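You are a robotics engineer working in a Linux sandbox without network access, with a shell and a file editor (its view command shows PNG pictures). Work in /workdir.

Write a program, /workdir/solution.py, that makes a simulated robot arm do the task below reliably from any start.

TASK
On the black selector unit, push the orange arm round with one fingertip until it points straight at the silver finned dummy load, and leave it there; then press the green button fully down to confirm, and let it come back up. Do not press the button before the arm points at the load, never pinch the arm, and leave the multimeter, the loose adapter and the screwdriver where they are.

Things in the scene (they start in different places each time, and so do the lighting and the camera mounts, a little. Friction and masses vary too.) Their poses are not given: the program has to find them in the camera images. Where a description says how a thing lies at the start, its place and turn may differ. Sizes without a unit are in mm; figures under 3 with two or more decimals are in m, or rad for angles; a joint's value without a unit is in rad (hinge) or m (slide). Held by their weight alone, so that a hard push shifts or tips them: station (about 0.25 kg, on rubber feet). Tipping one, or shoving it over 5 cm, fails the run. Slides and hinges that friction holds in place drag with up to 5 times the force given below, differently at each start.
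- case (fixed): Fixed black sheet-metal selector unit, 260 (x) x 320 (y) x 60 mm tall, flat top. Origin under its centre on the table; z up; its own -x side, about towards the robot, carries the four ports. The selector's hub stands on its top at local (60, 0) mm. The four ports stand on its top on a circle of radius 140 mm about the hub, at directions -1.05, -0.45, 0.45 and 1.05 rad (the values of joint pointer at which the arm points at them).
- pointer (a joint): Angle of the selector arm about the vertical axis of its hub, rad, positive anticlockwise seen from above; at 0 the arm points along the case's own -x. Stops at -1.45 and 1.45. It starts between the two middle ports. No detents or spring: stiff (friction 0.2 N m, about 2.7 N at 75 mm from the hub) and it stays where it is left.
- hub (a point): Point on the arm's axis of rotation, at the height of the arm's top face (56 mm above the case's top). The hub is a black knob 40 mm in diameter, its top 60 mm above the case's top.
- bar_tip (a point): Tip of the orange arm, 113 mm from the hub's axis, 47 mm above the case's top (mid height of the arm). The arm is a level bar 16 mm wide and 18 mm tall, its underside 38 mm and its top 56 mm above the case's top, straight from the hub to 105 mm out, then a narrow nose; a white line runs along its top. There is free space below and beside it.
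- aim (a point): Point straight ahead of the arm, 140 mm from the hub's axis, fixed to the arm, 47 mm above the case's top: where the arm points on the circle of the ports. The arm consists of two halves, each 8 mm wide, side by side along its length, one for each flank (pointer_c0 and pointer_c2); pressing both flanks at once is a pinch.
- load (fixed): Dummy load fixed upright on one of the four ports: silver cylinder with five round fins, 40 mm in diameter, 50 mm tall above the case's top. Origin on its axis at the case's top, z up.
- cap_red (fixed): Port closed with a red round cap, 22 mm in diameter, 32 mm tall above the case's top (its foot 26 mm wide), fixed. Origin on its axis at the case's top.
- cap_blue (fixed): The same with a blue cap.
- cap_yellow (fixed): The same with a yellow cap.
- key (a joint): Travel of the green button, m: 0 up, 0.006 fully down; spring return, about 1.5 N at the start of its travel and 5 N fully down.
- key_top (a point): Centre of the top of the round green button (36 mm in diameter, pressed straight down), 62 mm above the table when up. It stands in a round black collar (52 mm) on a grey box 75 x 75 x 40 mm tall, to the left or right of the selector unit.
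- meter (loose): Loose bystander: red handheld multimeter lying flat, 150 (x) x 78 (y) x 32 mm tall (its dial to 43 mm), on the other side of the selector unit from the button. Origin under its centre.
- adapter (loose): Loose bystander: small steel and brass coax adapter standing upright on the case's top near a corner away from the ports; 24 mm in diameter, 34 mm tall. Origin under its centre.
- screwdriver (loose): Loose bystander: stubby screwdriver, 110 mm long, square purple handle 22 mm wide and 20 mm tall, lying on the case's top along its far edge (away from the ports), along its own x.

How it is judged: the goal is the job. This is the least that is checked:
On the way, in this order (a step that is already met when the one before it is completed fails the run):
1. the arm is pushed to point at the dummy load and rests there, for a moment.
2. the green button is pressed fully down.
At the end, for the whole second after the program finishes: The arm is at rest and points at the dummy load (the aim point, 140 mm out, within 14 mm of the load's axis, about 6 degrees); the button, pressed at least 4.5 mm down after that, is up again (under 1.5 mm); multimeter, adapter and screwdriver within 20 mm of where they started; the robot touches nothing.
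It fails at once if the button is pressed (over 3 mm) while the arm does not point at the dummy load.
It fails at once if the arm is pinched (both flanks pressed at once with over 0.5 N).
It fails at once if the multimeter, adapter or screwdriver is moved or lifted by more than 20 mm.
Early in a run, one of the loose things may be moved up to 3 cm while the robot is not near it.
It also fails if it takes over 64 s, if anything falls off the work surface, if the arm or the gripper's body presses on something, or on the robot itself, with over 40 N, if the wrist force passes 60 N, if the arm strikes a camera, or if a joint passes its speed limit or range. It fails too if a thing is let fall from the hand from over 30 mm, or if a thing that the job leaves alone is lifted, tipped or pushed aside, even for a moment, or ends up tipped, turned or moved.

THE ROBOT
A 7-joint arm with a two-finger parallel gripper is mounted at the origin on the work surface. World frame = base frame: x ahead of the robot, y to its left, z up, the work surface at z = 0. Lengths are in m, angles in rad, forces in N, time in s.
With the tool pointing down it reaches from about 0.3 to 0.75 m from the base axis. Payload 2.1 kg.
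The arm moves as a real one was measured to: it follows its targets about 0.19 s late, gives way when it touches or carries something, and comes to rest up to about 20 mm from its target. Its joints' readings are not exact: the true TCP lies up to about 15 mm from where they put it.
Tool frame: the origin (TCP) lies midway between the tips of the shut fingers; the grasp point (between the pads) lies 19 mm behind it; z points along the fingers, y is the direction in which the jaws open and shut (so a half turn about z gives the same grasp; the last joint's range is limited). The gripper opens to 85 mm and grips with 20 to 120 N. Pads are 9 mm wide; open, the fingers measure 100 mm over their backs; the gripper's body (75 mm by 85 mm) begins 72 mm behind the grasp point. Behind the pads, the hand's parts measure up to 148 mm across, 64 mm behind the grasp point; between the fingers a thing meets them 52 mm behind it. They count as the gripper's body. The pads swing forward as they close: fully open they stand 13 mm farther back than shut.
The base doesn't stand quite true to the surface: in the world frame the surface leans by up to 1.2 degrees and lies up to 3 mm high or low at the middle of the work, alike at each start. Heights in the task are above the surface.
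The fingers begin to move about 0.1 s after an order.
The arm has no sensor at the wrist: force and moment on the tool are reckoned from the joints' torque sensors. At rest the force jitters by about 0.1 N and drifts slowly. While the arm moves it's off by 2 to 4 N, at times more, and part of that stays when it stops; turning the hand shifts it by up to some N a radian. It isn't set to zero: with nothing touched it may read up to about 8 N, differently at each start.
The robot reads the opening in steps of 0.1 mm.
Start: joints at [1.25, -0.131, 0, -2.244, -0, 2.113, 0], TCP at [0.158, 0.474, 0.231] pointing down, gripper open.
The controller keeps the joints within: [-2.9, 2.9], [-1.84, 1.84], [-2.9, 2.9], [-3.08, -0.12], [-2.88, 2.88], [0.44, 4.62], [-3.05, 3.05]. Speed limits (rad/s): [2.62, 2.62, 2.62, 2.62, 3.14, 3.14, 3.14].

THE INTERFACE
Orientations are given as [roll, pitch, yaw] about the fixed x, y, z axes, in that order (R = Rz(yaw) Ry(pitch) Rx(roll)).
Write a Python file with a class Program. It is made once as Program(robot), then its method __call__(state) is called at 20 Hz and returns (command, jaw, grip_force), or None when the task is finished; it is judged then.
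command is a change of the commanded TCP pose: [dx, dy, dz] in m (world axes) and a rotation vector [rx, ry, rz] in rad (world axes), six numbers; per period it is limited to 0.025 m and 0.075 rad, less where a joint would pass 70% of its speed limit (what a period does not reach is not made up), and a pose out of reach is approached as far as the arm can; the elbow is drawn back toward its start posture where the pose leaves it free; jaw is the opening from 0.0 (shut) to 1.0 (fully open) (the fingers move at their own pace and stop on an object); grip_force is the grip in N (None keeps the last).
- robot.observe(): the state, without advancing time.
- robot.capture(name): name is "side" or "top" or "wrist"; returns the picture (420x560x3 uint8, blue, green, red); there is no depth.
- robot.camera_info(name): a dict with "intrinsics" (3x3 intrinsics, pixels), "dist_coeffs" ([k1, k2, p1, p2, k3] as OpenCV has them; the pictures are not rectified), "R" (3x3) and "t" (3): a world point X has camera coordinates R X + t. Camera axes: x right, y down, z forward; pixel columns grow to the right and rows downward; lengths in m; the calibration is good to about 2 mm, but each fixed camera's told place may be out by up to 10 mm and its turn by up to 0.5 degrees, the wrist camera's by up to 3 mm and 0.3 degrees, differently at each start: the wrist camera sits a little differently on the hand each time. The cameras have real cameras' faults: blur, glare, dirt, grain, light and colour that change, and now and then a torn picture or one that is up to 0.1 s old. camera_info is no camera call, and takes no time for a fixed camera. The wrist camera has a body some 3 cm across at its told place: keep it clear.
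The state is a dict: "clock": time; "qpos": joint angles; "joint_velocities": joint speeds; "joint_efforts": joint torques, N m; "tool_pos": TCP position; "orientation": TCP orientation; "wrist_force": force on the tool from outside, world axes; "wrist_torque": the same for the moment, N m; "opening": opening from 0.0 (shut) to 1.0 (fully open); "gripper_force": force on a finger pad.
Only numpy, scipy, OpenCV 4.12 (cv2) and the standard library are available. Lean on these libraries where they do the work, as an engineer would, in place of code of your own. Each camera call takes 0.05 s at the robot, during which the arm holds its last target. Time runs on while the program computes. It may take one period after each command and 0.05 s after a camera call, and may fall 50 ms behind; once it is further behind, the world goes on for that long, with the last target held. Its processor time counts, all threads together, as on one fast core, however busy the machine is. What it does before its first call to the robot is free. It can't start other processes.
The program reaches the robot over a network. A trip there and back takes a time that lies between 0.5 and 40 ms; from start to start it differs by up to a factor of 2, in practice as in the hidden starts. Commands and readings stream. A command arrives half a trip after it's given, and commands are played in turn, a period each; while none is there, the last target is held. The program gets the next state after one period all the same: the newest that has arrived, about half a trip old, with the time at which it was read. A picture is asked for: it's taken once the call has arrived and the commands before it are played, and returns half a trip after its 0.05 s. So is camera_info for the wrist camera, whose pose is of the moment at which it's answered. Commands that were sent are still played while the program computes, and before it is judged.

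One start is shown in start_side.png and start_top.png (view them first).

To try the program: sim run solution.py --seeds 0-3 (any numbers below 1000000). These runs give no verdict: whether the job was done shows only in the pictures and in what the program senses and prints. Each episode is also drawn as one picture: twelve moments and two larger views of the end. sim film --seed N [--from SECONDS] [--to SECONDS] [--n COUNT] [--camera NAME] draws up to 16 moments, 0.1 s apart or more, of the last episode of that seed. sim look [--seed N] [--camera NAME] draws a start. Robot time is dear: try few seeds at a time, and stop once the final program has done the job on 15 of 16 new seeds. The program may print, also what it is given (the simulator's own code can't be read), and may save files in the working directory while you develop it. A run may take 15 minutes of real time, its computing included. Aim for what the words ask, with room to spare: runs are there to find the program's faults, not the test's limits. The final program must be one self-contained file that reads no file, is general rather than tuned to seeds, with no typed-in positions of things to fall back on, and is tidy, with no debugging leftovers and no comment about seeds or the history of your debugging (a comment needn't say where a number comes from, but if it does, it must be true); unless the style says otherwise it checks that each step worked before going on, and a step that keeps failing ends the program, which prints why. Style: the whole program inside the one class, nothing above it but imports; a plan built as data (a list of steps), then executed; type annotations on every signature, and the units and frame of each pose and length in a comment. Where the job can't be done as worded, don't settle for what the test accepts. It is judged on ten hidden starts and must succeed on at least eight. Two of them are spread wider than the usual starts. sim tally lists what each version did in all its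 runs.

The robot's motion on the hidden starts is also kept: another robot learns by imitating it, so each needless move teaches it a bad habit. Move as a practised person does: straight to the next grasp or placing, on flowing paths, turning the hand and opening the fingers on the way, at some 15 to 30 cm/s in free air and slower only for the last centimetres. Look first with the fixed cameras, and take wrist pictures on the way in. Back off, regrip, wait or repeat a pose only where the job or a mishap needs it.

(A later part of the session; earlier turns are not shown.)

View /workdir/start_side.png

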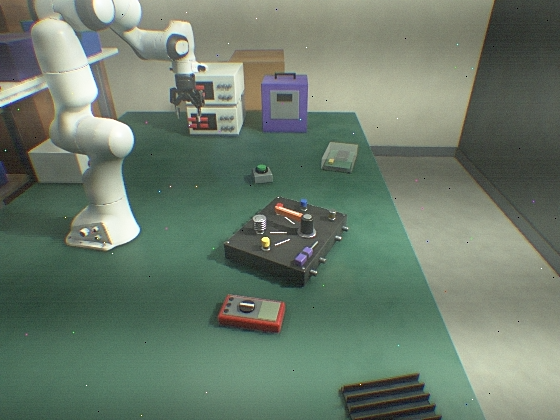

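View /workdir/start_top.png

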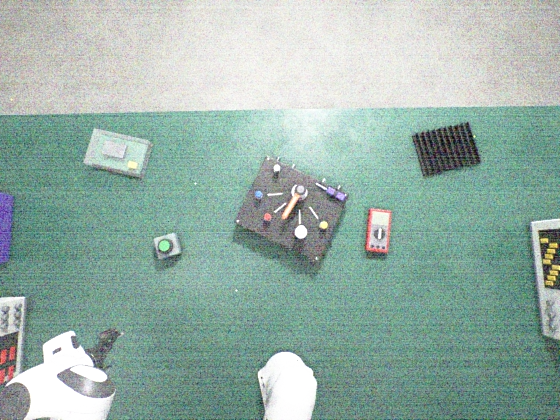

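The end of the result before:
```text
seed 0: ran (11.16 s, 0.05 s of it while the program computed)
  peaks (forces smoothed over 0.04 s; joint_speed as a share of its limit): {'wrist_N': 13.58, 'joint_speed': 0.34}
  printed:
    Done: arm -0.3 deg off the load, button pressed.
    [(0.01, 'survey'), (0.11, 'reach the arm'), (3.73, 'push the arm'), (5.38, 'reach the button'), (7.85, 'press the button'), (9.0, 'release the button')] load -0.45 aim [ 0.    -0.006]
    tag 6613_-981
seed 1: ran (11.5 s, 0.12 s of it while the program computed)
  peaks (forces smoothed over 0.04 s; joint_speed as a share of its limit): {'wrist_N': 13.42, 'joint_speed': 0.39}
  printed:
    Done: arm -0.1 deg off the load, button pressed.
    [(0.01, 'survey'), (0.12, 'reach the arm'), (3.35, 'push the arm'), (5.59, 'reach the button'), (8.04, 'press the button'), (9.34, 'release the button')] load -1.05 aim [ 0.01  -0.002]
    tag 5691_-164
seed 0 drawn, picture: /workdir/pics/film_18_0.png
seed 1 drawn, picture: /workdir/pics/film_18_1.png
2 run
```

```bash
cd /workdir; python3 -c "import matplotlib" ; cat > an.py <<'E'
import pickle,sys,numpy as np,cv2
from scipy.spatial.transform import Rotation as Ro
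np.set_printoptions(precision=1,suppress=True,linewidth=200)
d=pickle.load(open(f'd/r_{sys.argv[1]}.pkl','rb')); print(d['ev'])
for p in d['pics']:
    print(f"{p['t']:.2f}",p['name'],'v',p['v']*1e3,None if p['pose'] is None else p['pose']*1e3,'K',p['known'][[0,1,2,5]]*1e3,p['dbg'] and round(p['dbg'][0],2),p['fixes'],*[None if p.get(k) is None else np.round(np.array(p[k])*1e3) for k in('lead','pointer','dbg2')])
if len(sys.argv)>2:
  U=[l['unit'] for l in d['log'] if l['s']['clock']<d['ev'][3][0]][-1]; B=d['log'][-1]['button']
  for l in d['log'][::int(sys.argv[2])]:
    s=l['s']; q=Ro.from_euler('xyz',U[3:]).inv().apply(s['tool_pos']-U[:3])
    print(f"{s['clock']:.2f}",'pos',s['tool_pos']*1e3,'err',l['err']*1e3,'trim',l['trim']*1e3,'F',s['wrist_force']-l['tare'],f"r {np.hypot(*q[:2])*1e3:.1f} a {np.arctan2(-q[1],-q[0]):.3f} h {q[2]*1e3:.1f}",'B',(s['tool_pos']-B[:3])*1e3)
E
python3 an.py 5691_-164 2; python3 an.py 6613_-981
```

View /workdir/pics/film_18_1.png

```text
[(0.01, 'survey'), (0.12, 'reach the arm'), (3.35, 'push the arm'), (5.59, 'reach the button'), (8.04, 'press the button'), (9.34, 'release the button')]
2.23 unit v [ 166.  -219.3  -12.2] [ 574.6  -13.6   68.    -6.   -31.2 -194.9] K [ 569.9   -3.8   66.  -183. ] 0.93 1 598.0 131.0 [  739.   280. 55000.]
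2.49 unit v [ 138.2 -135.6  -15.6] [ 572.1  -15.4   66.7  -13.4  -27.2 -196.6] K [ 571.1  -14.4   65.7 -195. ] 0.94 2 422.0 133.0 [  799.   326. 61000.]
2.75 unit v [ 132.4 -207.2 -143.6] [ 569.   -16.7   65.4  -16.5  -22.6 -196.9] K [ 568.3  -15.5   65.7 -196.1] 0.94 3 -12.0 127.0 [  761.   235. 58000.]
4.72 unit v [32.3 63.5  7. ] [ 568.6  -14.9   67.6  -18.9  -22.  -202.2] K [ 568.7  -14.9   67.3 -196.9] 0.91 4 26.0 -563.0 [  706.   150. 19000.]
5.03 unit v [54.9 47.9  1.4] [ 569.2  -14.9   67.6  -20.8  -17.1 -198.8] K [ 569.1  -15.    67.5 -197. ] 0.9 5 26.0 -798.0 [  553.   126. 15000.]
5.59 unit v [ 9.9  3.7 -0. ] [ 569.4  -15.6   68.2  -22.8  -18.7 -192.6] K [ 569.2  -15.6   67.6 -194.1] 0.8 6 28.0 -1040.0 [  522.   133. 14000.]
6.15 unit v [  8.7  62.3 209.9] [ 569.2  -16.4   68.1  -22.7  -18.4 -193.3] K [ 569.1  -16.4   67.7 -193.8] 0.82 7 33.0 -1052.0 [  830.   263. 31000.]
6.61 button v [-93.2 346.4  14. ] [497.1 293.8  60.7  -0.1  -0.   -0. ] K [496.6 293.7  65.6   0. ] 0.75 1 None None None
6.88 button v [-29.4 202.5 -33.4] [499.8 295.9  62.1  -0.   -0.1   0. ] K [499.6 294.8  64.3   0.4] 0.86 2 None None None
7.14 button v [  15.2   92.4 -103.7] [501.8 293.9  62.   -0.1  -0.3   0.4] K [501.4 293.8  63.8   0.7] 0.81 3 None None None
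0.07 pos [157.  472.4 226.5] err [-0. -0. -0.  0.] trim [-0. -0. -0.  0.] F [-0.  0. -0.] r 633.8 a -0.671 h 175.9 B [-344.4  178.6  162.7]
0.17 pos [157.  472.4 226.5] err [0. 0. 0. 0.] trim [-0. -0. -0.  0.] F [-0.   0.1 -0. ] r 633.8 a -0.671 h 175.9 B [-344.5  178.6  162.7]
0.27 pos [157.  472.4 226.5] err [-0.   0.   0.   0.1] trim [-0.  0.  0.  0.] F [-0.2  0.2 -0.1] r 633.8 a -0.671 h 175.9 B [-344.4  178.6  162.7]
0.37 pos [158.1 471.3 225.8] err [ 1.3 -2.7  0.5 -7.6] trim [ 0.2 -0.4  0.1 -1. ] F [-0.3  0.7 -0.2] r 632.2 a -0.671 h 175.1 B [-343.3  177.5  162. ]
0.47 pos [162.9 466.4 223.4] err [  2.8  -7.4   2.3 -16.9] trim [ 0.7 -1.6  0.4 -4. ] F [-0.5  1.5  0.5] r 625.5 a -0.672 h 172.6 B [-338.5  172.6  159.7]
0.57 pos [172.5 455.4 220.7] err [  3.3 -11.8   4.3 -23. ] trim [ 1.3 -3.8  1.2 -8.3] F [0.1 0.5 0.2] r 611.0 a -0.672 h 169.4 B [-328.9  161.6  156.9]
0.67 pos [187.  437.6 218.8] err [  2.6 -15.2   5.  -27.3] trim [  1.9  -6.6   2.2 -13.5] F [ 0.5  1.3 -0.6] r 588.0 a -0.672 h 166.9 B [-314.4  143.8  155. ]
0.77 pos [205.3 414.2 218.3] err [ -0.5 -15.1   4.2 -27. ] trim [  2.   -9.7   3.1 -19. ] F [-0.1  0.6 -0.5] r 558.4 a -0.670 h 165.7 B [-296.1  120.5  154.6]
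0.87 pos [224.2 387.9 219. ] err [ -4.1 -12.    2.3 -22.1] trim [  1.3 -12.3   3.7 -23.7] F [-0.5 -0.4  0.3] r 526.1 a -0.664 h 165.5 B [-277.2   94.1  155.2]
0.97 pos [241.5 360.5 219.8] err [ -6.2  -7.8   0.2 -16.2] trim [  0.2 -14.1   3.8 -27.2] F [-0.8 -0.4  0.4] r 494.0 a -0.655 h 165.4 B [-259.9   66.7  156. ]
1.07 pos [256.8 333.3 220.1] err [ -6.3  -3.9  -1.4 -11.1] trim [ -1.1 -15.    3.6 -29.7] F [-0.3 -1.7 -0.1] r 463.6 a -0.641 h 164.9 B [-244.6   39.5  156.3]
1.17 pos [270.4 306.8 219.7] err [-4.8 -0.7 -2.2 -7.4] trim [ -2.2 -15.3   3.2 -31.3] F [-0.3 -0.3  0.4] r 434.8 a -0.624 h 163.7 B [-231.    13.   155.9]
1.27 pos [283.3 281.2 218.6] err [-2.4  1.7 -2.4 -4.7] trim [ -2.8 -15.1   2.7 -32.4] F [-1.2 -0.6  0.2] r 407.4 a -0.604 h 161.9 B [-218.1  -12.6  154.8]
1.37 pos [295.9 256.3 217.2] err [ 0.1  3.3 -2.2 -2.9] trim [ -2.9 -14.5   2.3 -33. ] F [-1.6 -0.6  0.9] r 380.9 a -0.582 h 159.7 B [-205.5  -37.5  153.4]
1.47 pos [308.7 232.  215.7] err [ 2.5  4.3 -1.9 -1.8] trim [ -2.5 -13.7   1.9 -33.4] F [-1.2 -0.5 -0.7] r 354.8 a -0.559 h 157.4 B [-192.7  -61.8  151.9]
1.57 pos [321.9 208.1 214.2] err [ 4.6  5.  -1.7 -0.8] trim [ -1.7 -12.7   1.5 -33.6] F [-0.4  0.3 -0.6] r 329.1 a -0.534 h 155.3 B [-179.6  -85.7  150.4]
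1.67 pos [335.1 184.6 213. ] err [ 6.6  5.2 -1.8  0.1] trim [ -0.4 -11.7   1.2 -33.7] F [-1.2 -0.4 -0.8] r 303.6 a -0.505 h 153.4 B [-166.3 -109.2  149.3]
1.77 pos [347.7 161.3 212.1] err [ 9.3  5.1 -2.2  2. ] trim [  1.3 -10.7   0.8 -33.4] F [-1.6 -0.4 -0.5] r 279.3 a -0.471 h 151.8 B [-153.7 -132.4  148.4]
1.87 pos [360.1 138.8 210.8] err [12.1  4.4 -2.1  5.4] trim [  3.5  -9.7   0.3 -32.5] F [-1.7 -0.1  0.2] r 255.8 a -0.432 h 149.8 B [-141.3 -155.   147.1]
1.97 pos [373.4 117.1 209.5] err [14.   2.8 -2.1 10.9] trim [  6.3  -9.1  -0.1 -30.6] F [-1.   1.4  0.5] r 232.5 a -0.390 h 147.7 B [-128.  -176.7  145.7]
2.07 pos [388.3  96.  208.5] err [14.3  0.6 -2.3 18.2] trim [  9.1  -8.8  -0.5 -27.3] F [-1.5 -0.9 -1.3] r 208.7 a -0.345 h 146.0 B [-113.2 -197.8  144.7]
2.23 pos [414.2  61.7 206.7] err [11.5 -0.4 -2.4 20.2] trim [ 13.   -8.9  -1.3 -21. ] F [-0.2  0.8  0.1] r 169.6 a -0.251 h 143.1 B [ -87.3 -232.1  142.9]
2.38 pos [434.7  33.2 203.7] err [11.3 -3.1 -2.  19.5] trim [ 16.3  -9.4  -1.9 -14.8] F [-0.9  1.3 -0.6] r 139.8 a -0.131 h 139.2 B [ -66.7 -260.6  140. ]
2.54 pos [456.9  10.3 201. ] err [ 15.7 -15.2  -3.2  23. ] trim [ 21.2 -13.6  -2.8  -8. ] F [-0.7  0.8  0.2] r 112.4 a -0.002 h 135.6 B [ -44.5 -283.5  137.2]
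2.64 pos [475.1 -12.1 196.7] err [ 8.2 -7.1 -8.9 23.9] trim [ 23.4 -15.7  -4.2  -3.1] F [ 0.1 -0.1  1.5] r 92.1 a 0.197 h 130.6 B [ -26.3 -305.9  132.9]
2.80 pos [495.8 -43.4 174.6] err [-5.4  7.2 -9.9 17.6] trim [ 22.5 -14.8  -7.6   2.6] F [ 0.2 -0.5 -0.5] r 78.1 a 0.604 h 107.5 B [  -5.6 -337.2  110.9]
2.90 pos [500.7 -52.4 156.9] err [-10.1  15.3  -5.9  16.2] trim [ 20.7 -12.   -9.    6. ] F [-0.8 -0.4  0.3] r 77.8 a 0.729 h 89.5 B [  -0.7 -346.2   93.1]
3.00 pos [503.  -54.1 139.5] err [-14.1  16.1  -1.    9.9] trim [18.2 -8.7 -9.5  8.5] F [-0.3 -0.7 -0.2] r 76.7 a 0.758 h 72.1 B [   1.6 -347.9   75.7]
3.10 pos [503.5 -51.9 124.6] err [-15.4  13.5   3.4   4.5] trim [15.1 -5.9 -9.   9.6] F [-0.5  0.5 -0.1] r 75.2 a 0.730 h 57.2 B [   2.1 -345.7   60.8]
3.20 pos [502.3 -48.1 112.9] err [-14.4   9.6   6.4  -0.5] trim [12.2 -3.8 -7.8  9.8] F [0.5 0.2 0.1] r 74.4 a 0.674 h 45.6 B [   0.9 -341.9   49.1]
3.30 pos [500.1 -44.7 104.8] err [-12.3   6.2   7.7  -5.8] trim [ 9.6 -2.4 -6.3  8.9] F [-0.2 -0.2  0. ] r 75.0 a 0.617 h 37.6 B [  -1.4 -338.5   41. ]
3.40 pos [497.4 -42.4  99.9] err [-9.7  3.9  7.5 -9.9] trim [ 7.5 -1.5 -4.8  7.1] F [-1.1  0.2  0.9] r 76.5 a 0.574 h 32.8 B [  -4.  -336.2   36.1]
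3.50 pos [495.3 -41.2  97.2] err [-7.6  2.6  7.8 -9. ] trim [ 5.9 -0.9 -3.3  5.1] F [0.  0.5 0. ] r 78.1 a 0.549 h 30.1 B [  -6.1 -335.    33.4]
3.60 pos [493.8 -38.9  95.7] err [ -7.1   4.6   9.  -22.6] trim [ 4.5 -0.1 -1.6  1.6] F [ 0.9  0.1 -0.4] r 78.8 a 0.515 h 28.8 B [  -7.6 -332.7   32. ]
3.70 pos [492.2 -32.6  95.6] err [ -7.    5.7   9.1 -42.1] trim [ 3.1  1.   0.3 -6. ] F [-0.5 -0.2 -1.8] r 78.6 a 0.432 h 28.8 B [  -9.2 -326.4   31.8]
3.80 pos [491.  -24.9  96.3] err [ -6.5   5.7   8.2 -48.4] trim [  1.7   2.1   1.9 -15.5] F [ 0.2 -7.4 -5.3] r 78.4 a 0.332 h 29.7 B [ -10.4 -318.6   32.5]
3.90 pos [489.9 -24.8  96.4] err [ -5.5  13.3   7.9 -41.3] trim [  0.6   4.4   3.6 -24.2] F [-1.7 -8.6 -2.1] r 79.5 a 0.330 h 29.8 B [ -11.5 -318.6   32.6]
4.00 pos [488.7 -24.   96.5] err [ -3.6  20.2   7.7 -31.1] trim [ -0.3   8.1   5.1 -31. ] F [-2.6 -9.7 -2.7] r 80.5 a 0.318 h 30.0 B [ -12.7 -317.8   32.7]
4.10 pos [487.9 -18.8  96.6] err [ -1.4  22.6   7.5 -21.7] trim [ -0.6  12.6   6.6 -35.8] F [-3.3 -9.1 -4.2] r 80.9 a 0.253 h 30.2 B [ -13.6 -312.6   32.8]
4.20 pos [487.8  -9.2  96.7] err [  0.7  20.4   7.3 -14.4] trim [ -0.6  16.8   8.1 -39. ] F [ -1.7 -10.8  -4.1] r 81.0 a 0.134 h 30.5 B [ -13.6 -303.    32.9]
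4.30 pos [489.3   2.4  98.4] err [ 2.  16.   5.5 -8.9] trim [ -0.3  20.3   9.3 -41. ] F [-5.2 -7.9  2.1] r 81.0 a -0.010 h 32.5 B [ -12.1 -291.4   34.7]
4.40 pos [491.2  13.9 100.8] err [ 3.5 11.5  3.  -5.8] trim [  0.3  22.8  10.  -42.3] F [-1.5 -9.3 -5.9] r 82.3 a -0.151 h 35.1 B [ -10.2 -279.9   37.1]
4.50 pos [493.2  22.6 102.1] err [ 5.5  9.3  1.7 -2.4] trim [  1.3  24.7  10.4 -43. ] F [ -1.9 -10.1  -5.1] r 83.8 a -0.257 h 36.5 B [  -8.2 -271.2   38.3]
4.60 pos [495.9  30.  102.9] err [ 7.4  8.1  0.9 -0.2] trim [  2.7  26.4  10.6 -43.1] F [-3.9 -8.5 -4.2] r 85.0 a -0.349 h 37.5 B [  -5.5 -263.8   39.1]
4.77 pos [501.3  40.6 104. ] err [10.9  6.8 -0.2 -3.7] trim [  6.   28.7  10.6 -43.4] F [-5.1 -6.  -2.6] r 86.7 a -0.486 h 38.7 B [  -0.1 -253.2   40.2]
4.87 pos [504.8  45.3 104.4] err [ 13.    6.5  -0.6 -22.8] trim [  8.5  30.   10.5 -47.4] F [-5.5 -6.6 -2.8] r 87.1 a -0.554 h 39.2 B [   3.4 -248.4   40.6]
5.03 pos [512.9  53.2 104.7] err [12.7  4.4  0.2 -0.2] trim [ 12.7  31.6  10.5 -49.5] F [-6.6 -5.5 -1.9] r 87.3 a -0.683 h 39.5 B [  11.5 -240.6   40.9]
5.13 pos [517.8  56.9 104.8] err [10.2  2.2  0.2 10.5] trim [ 14.8  32.1  10.5 -47.8] F [-6.5 -4.1 -0.7] r 87.2 a -0.753 h 39.6 B [  16.3 -236.9   41. ]
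5.23 pos [521.2  59.  104.9] err [ 7.5  0.5  0.1 26.1] trim [ 16.5  32.3  10.5 -43.2] F [-7.3 -2.7 -1. ] r 87.1 a -0.799 h 39.7 B [  19.8 -234.8   41.1]
5.33 pos [523.9  60.4 104.9] err [ 5.6 -0.6  0.3 31.3] trim [ 17.7  32.2  10.6 -37.3] F [-7.8 -3.  -1. ] r 86.8 a -0.834 h 39.7 B [  22.5 -233.4   41.1]
5.43 pos [525.9  61.3 104.9] err [ 3.7 -1.5  0.4 33.3] trim [ 18.5  32.   10.7 -30.6] F [-8.1 -4.2 -0.5] r 86.6 a -0.859 h 39.7 B [  24.5 -232.5   41.1]
5.59 pos [527.9  62.1 104.9] err [-0.9 -0.3  1.4  0. ] trim [15.  13.5  2.5  6.8] F [-8.4 -4.3 -0.5] r 86.3 a -0.883 h 39.7 B [  26.5 -231.7   41.1]
5.69 pos [528.4  62.1 104.8] err [-1.5 -0.3  1.5  0.1] trim [10.6  1.5 -3.7  8.4] F [-8.6 -3.   0.4] r 86.1 a -0.890 h 39.6 B [  27.  -231.7   41. ]
5.79 pos [528.2  61.4 104.5] err [-1.3  0.4  1.9  1.1] trim [ 9.3 -1.4 -5.   9. ] F [-8.   5.3  5.1] r 85.6 a -0.883 h 39.2 B [  26.8 -232.4   40.7]
5.89 pos [528.   60.9 105.2] err [-4.   0.1  8.1 -0.2] trim [ 8.4 -2.1 -4.2  9.1] F [-4.8  7.4 -0.1] r 85.3 a -0.878 h 40.0 B [  26.6 -232.9   41.4]
5.99 pos [529.   59.4 109.6] err [-7.9  0.8 18.5 -0.2] trim [ 6.9 -2.2 -1.1  9. ] F [-6.5  6.8 -1.8] r 83.3 a -0.880 h 44.3 B [  27.6 -234.4   45.8]
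6.15 pos [530.1  62.9 134.4] err [-10.6   4.   29.7  -3.3] trim [ 3.7 -1.3  7.6  8.4] F [-3.2  5.  -1. ] r 85.3 a -0.912 h 69.2 B [  28.6 -230.8   70.7]
6.25 pos [529.9  77.1 157.3] err [-12.6  14.8  18.2 -12.9] trim [ 1.3  1.1 12.   6.3] F [-3.   6.2  1.2] r 97.7 a -0.975 h 92.4 B [  28.4 -216.7   93.5]
6.35 pos [526.1  99.2 174.5] err [-11.5  20.4   3.  -15.3] trim [-1.1  5.1 13.3  3.3] F [-2.7  2.5  0.3] r 119.2 a -1.019 h 110.1 B [  24.7 -194.6  110.7]
6.45 pos [519.4 133.4 184.9] err [ -7.3  14.2  -7.3 -17.6] trim [-2.8  8.3 12.2 -0.1] F [-0.8  4.1  0.9] r 153.3 a -1.056 h 121.4 B [  18.  -160.4  121.1]
6.61 pos [505.6 191.  189.9] err [  2.6  -0.6 -12.3 -20.1] trim [-2.8  9.1  8.6 -6.3] F [-0.8  3.3 -0.2] r 212.3 a -1.079 h 127.9 B [   4.1 -102.8  126.1]
6.71 pos [497.9 219.1 189.5] err [  8.   -3.8 -11.9 -19.7] trim [ -1.4   8.4   6.1 -10.3] F [-2.3  3.   0.4] r 241.4 a -1.082 h 128.2 B [ -3.5 -74.7 125.7]
6.88 pos [491.7 253.6 185.3] err [ 9.5 -1.3 -8.8 -8.7] trim [  1.6   7.8   3.1 -13.8] F [ 0.   1.6 -0.1] r 276.4 a -1.096 h 124.9 B [ -9.7 -40.2 121.6]
7.03 pos [488.6 276.8 177.1] err [  9.6   2.7 -12.3  -3.5] trim [  4.7   8.3  -0.2 -15.2] F [ 0.4  0.3 -0.2] r 299.8 a -1.108 h 117.3 B [-12.8 -17.  113.4]
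7.19 pos [490.4 290.7 160.1] err [  8.5   3.  -17.4   4.8] trim [  7.5   9.5  -5.8 -14. ] F [-0.4  0.2 -0.1] r 313.2 a -1.124 h 100.6 B [-11.1  -3.   96.4]
7.29 pos [492.2 297.1 141.2] err [  7.3  -2.4 -13.2   6. ] trim [  9.1   9.3  -8.7 -12.9] F [-0.7  0.4  0.4] r 319.4 a -1.134 h 81.8 B [-9.3  3.3 77.4]
7.39 pos [494.8 299.8 119.4] err [ 5.8 -5.6 -5.1  6.1] trim [ 10.3   8.3 -10.1 -11.6] F [-0.  -0.6 -0.6] r 322.0 a -1.144 h 60.1 B [-6.6  6.  55.6]
7.49 pos [496.9 300.5  99.3] err [ 4.2 -6.6  3.6  6.3] trim [ 11.2   7.   -9.8 -10.4] F [-0.6  1.1 -0.5] r 322.7 a -1.150 h 39.9 B [-4.5  6.7 35.5]
7.59 pos [498.7 300.2  84. ] err [ 2.6 -6.3  9.2  7.9] trim [11.8  5.7 -8.2 -8.9] F [ 0.6  0.3 -0.7] r 322.4 a -1.155 h 24.6 B [-2.7  6.4 20.2]
7.69 pos [500.4 299.3  74.7] err [ 1.  -5.5 11.6 10.3] trim [12.1  4.6 -6.  -7. ] F [ 0.9  0.1 -0.9] r 321.4 a -1.159 h 15.3 B [-1.   5.5 10.9]
7.79 pos [501.9 298.4  72.2] err [-0.5 -4.6 13.6 12.8] trim [12.   3.6 -3.3 -4.6] F [ 0.9 -0.   0.3] r 320.2 a -1.163 h 12.7 B [0.5 4.6 8.4]
7.89 pos [504.4 298.4  73.7] err [-3.  -4.7 12.  14.6] trim [11.6  2.7 -0.8 -1.7] F [ 0.7 -0.4  0.4] r 319.8 a -1.170 h 14.2 B [ 3.   4.7 10. ]
7.99 pos [506.  298.4  74.7] err [-4.5 -4.6  6.8 15.8] trim [10.7  1.8  0.8  1.4] F [ 0.8 -0.6  0.8] r 319.4 a -1.175 h 15.2 B [ 4.5  4.6 10.9]
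8.09 pos [506.3 297.9  74.7] err [-4.9 -4.1  1.9 16.7] trim [9.7 0.9 0.8 4.7] F [ 0.4 -0.5  0.7] r 318.8 a -1.176 h 15.1 B [ 4.9  4.1 10.9]
8.19 pos [506.5 297.4  74.7] err [-5.1 -3.6 -0.7 16.9] trim [8.7 0.2 0.8 8.1] F [ 0.5 -0.2  0.7] r 318.3 a -1.176 h 15.1 B [ 5.1  3.6 10.9]
8.29 pos [506.5 296.9  74.2] err [-5.1 -3.1 -2.7 15.3] trim [ 7.7 -0.5  0.8 11.2] F [ 0.2 -0.3  1.1] r 317.8 a -1.176 h 14.6 B [ 5.1  3.1 10.4]
8.39 pos [506.1 296.2  72.8] err [-4.7 -2.4 -3.7 12.7] trim [ 6.8 -1.   0.8 13.9] F [ 0.1 -0.3  1. ] r 317.3 a -1.174 h 13.2 B [4.7 2.4 9. ]
8.49 pos [505.3 295.4  70.4] err [-3.9 -1.6 -3.8  9.9] trim [ 5.9 -1.4  0.8 16. ] F [ 0.1 -0.2  1. ] r 316.7 a -1.171 h 10.8 B [3.9 1.6 6.6]
8.59 pos [504.5 294.8  67.6] err [-3.1 -1.  -3.6  7.2] trim [ 5.3 -1.6  0.8 17.6] F [-0.   0.4  2. ] r 316.3 a -1.168 h 8.0 B [3.1 1.  3.8]
8.69 pos [504.5 294.8  66.2] err [-3.1 -1.1 -4.6  4.8] trim [ 4.7 -1.8  0.8 18.7] F [-0.8  0.   2.9] r 316.4 a -1.168 h 6.6 B [3.1 1.1 2.4]
8.79 pos [504.5 294.9  65.4] err [-3.1 -1.1 -6.4  2.9] trim [ 4.1 -2.   0.8 19.3] F [-0.6  0.6  3.4] r 316.4 a -1.168 h 5.8 B [3.1 1.1 1.7]
8.89 pos [504.4 294.9  64.6] err [-3.  -1.1 -8.1  1.4] trim [ 3.5 -2.2  0.8 19.7] F [-0.7  0.3  4.3] r 316.5 a -1.168 h 5.0 B [3.  1.1 0.8]
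8.99 pos [504.4 294.9  63.5] err [-3.  -1.1 -9.4  0.5] trim [ 2.9 -2.4  0.8 19.8] F [-0.8  0.6  4.3] r 316.5 a -1.168 h 3.9 B [ 3.   1.1 -0.3]
9.09 pos [504.4 294.9  62.2] err [ -2.9  -1.1 -10.6  -0.2] trim [ 2.3 -2.7  0.8 19.8] F [-0.3  0.   4.9] r 316.6 a -1.168 h 2.6 B [ 2.9  1.1 -1.6]
9.19 pos [504.4 295.   61.6] err [ -3.   -1.2 -12.6  -0.5] trim [ 1.7 -2.9  0.8 19.7] F [-2.1 -1.4 10.7] r 316.7 a -1.168 h 2.0 B [ 3.   1.2 -2.2]
9.29 pos [504.4 295.   61.6] err [ -3.   -1.2 -15.   -0.7] trim [ 1.1 -3.1  0.8 19.6] F [-2.2 -1.  11.3] r 316.6 a -1.168 h 2.0 B [ 3.   1.2 -2.2]
9.39 pos [504.4 295.   61.5] err [-0.  -0.   1.8 -0.1] trim [ 7.5  0.3 -3.9  5.7] F [-2.9 -1.5 13.8] r 316.7 a -1.168 h 1.9 B [ 3.   1.2 -2.3]
9.49 pos [504.6 295.   61.9] err [-0.2 -0.1  1.4 -0.3] trim [9.9 1.4 0.3 2.4] F [-3.3 -1.3  6.7] r 316.7 a -1.169 h 2.3 B [ 3.2  1.3 -1.9]
9.59 pos [505.2 295.1  62.9] err [-0.8 -0.2  3.2 -0.2] trim [10.4  1.6  1.6  1.5] F [-3.7 -1.4  4.2] r 316.6 a -1.171 h 3.3 B [ 3.8  1.3 -0.9]
9.69 pos [507.1 295.3  68.4] err [-2.7 -0.4  9.   0.6] trim [10.1  1.7  3.4  1.4] F [-1.3 -0.   0.9] r 316.3 a -1.177 h 8.8 B [5.7 1.5 4.6]
9.79 pos [511.8 297.1  78.1] err [-7.3 -2.2 11.5  1.3] trim [8.9 1.3 5.7 1.6] F [-2.1 -0.4 -0.4] r 317.0 a -1.192 h 18.4 B [10.3  3.4 14.3]
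9.89 pos [514.8 298.2  89.6] err [-10.4  -3.3  10.3   1.7] trim [6.9 0.7 7.8 1.9] F [-1.7  0.3 -1.7] r 317.2 a -1.203 h 29.9 B [13.4  4.5 25.8]
9.99 pos [515.6 298.6 101.4] err [-11.2  -3.7   7.    1.3] trim [ 4.7 -0.   9.4  2.2] F [-1.5 -0.5 -2.2] r 317.2 a -1.206 h 41.7 B [14.2  4.8 37.6]
10.09 pos [514.8 298.4 112.1] err [-10.4  -3.5   3.1   0.3] trim [ 2.6 -0.7 10.3  2.3] F [-0.2 -0.2 -0.7] r 316.9 a -1.204 h 52.4 B [13.4  4.7 48.3]
10.19 pos [513.4 298.2 120.8] err [-9.7 -3.3  1.2 -0.2] trim [ 1.6 -1.1 10.4  2.3] F [1.  0.2 0.1] r 316.6 a -1.200 h 61.1 B [12.   4.4 57. ]
[(0.01, 'survey'), (0.11, 'reach the arm'), (3.73, 'push the arm'), (5.38, 'reach the button'), (7.85, 'press the button'), (9.0, 'release the button')]
2.62 unit v [ 180.3 -198.3  -16.4] [ 665.9  -96.1   70.1  -12.8  -29.2 -460.8] K [ 664.9  -94.9   66.9 -457.4] 0.8 1 None 10.0 [  57.   53. 2000.]
2.88 unit v [ 143.5 -133.1  -13.9] [ 663.   -96.7   66.5  -22.8   -9.6 -461.8] K [ 663.9  -97.6   66.4 -460.7] 0.7 2 254.0 49.0 [  224.    69. 13000.]
4.35 unit v [-5.7  2.6 -1.3] [ 660.7  -95.4   66.6  -22.6  -16.7 -466.1] K [ 660.8  -95.2   66.1 -460.9] 0.65 3 -42.0 -1.0 [  328.   116. 41000.]
4.66 unit v [17.6 56.3  3. ] [ 660.8  -95.1   66.2  -22.5  -11.3 -456.8] K [ 660.7  -95.1   66.3 -460. ] 0.74 4 -50.0 -130.0 [  255.   121. 43000.]
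5.17 unit v [ 4.6 30.9  2.4] [ 661.5  -96.1   66.8  -19.4  -12.9 -457.2] K [ 661.5  -95.9   66.6 -457.4] 0.64 5 -14.0 -418.0 [  338.    70. 27000.]
5.38 unit v [-0.1 -0.5  0.3] [ 661.7  -96.1   66.7  -19.6  -12.9 -457.5] K [ 661.7  -96.1   66.6 -457.5] 0.7 6 -10.0 -450.0 [  355.    62. 24000.]
5.93 unit v [  0.6 -65.5 217.6] [ 661.2  -98.3   66.6  -19.6  -12.8 -459. ] K [ 661.3  -98.1   66.5 -458.1] 0.64 7 -29.0 -456.0 [  330.   110. 37000.]
6.59 button v [-142.2 -233.8  -31.1] [ 495.9 -322.9   67.1   -0.    -0.    -0. ] K [ 496.5 -320.8   68.7   -0. ] 0.95 1 None None None
6.90 button v [ -93.7 -207.9  -28.4] [ 493.1 -320.2   67.    -0.    -0.1   -0. ] K [ 493.1 -320.1   68.3    0. ] 0.71 2 None None None
Traceback (most recent call last):
  File "<string>", line 1, in <module>
    import matplotlib
ModuleNotFoundError: No module named 'matplotlib'
```

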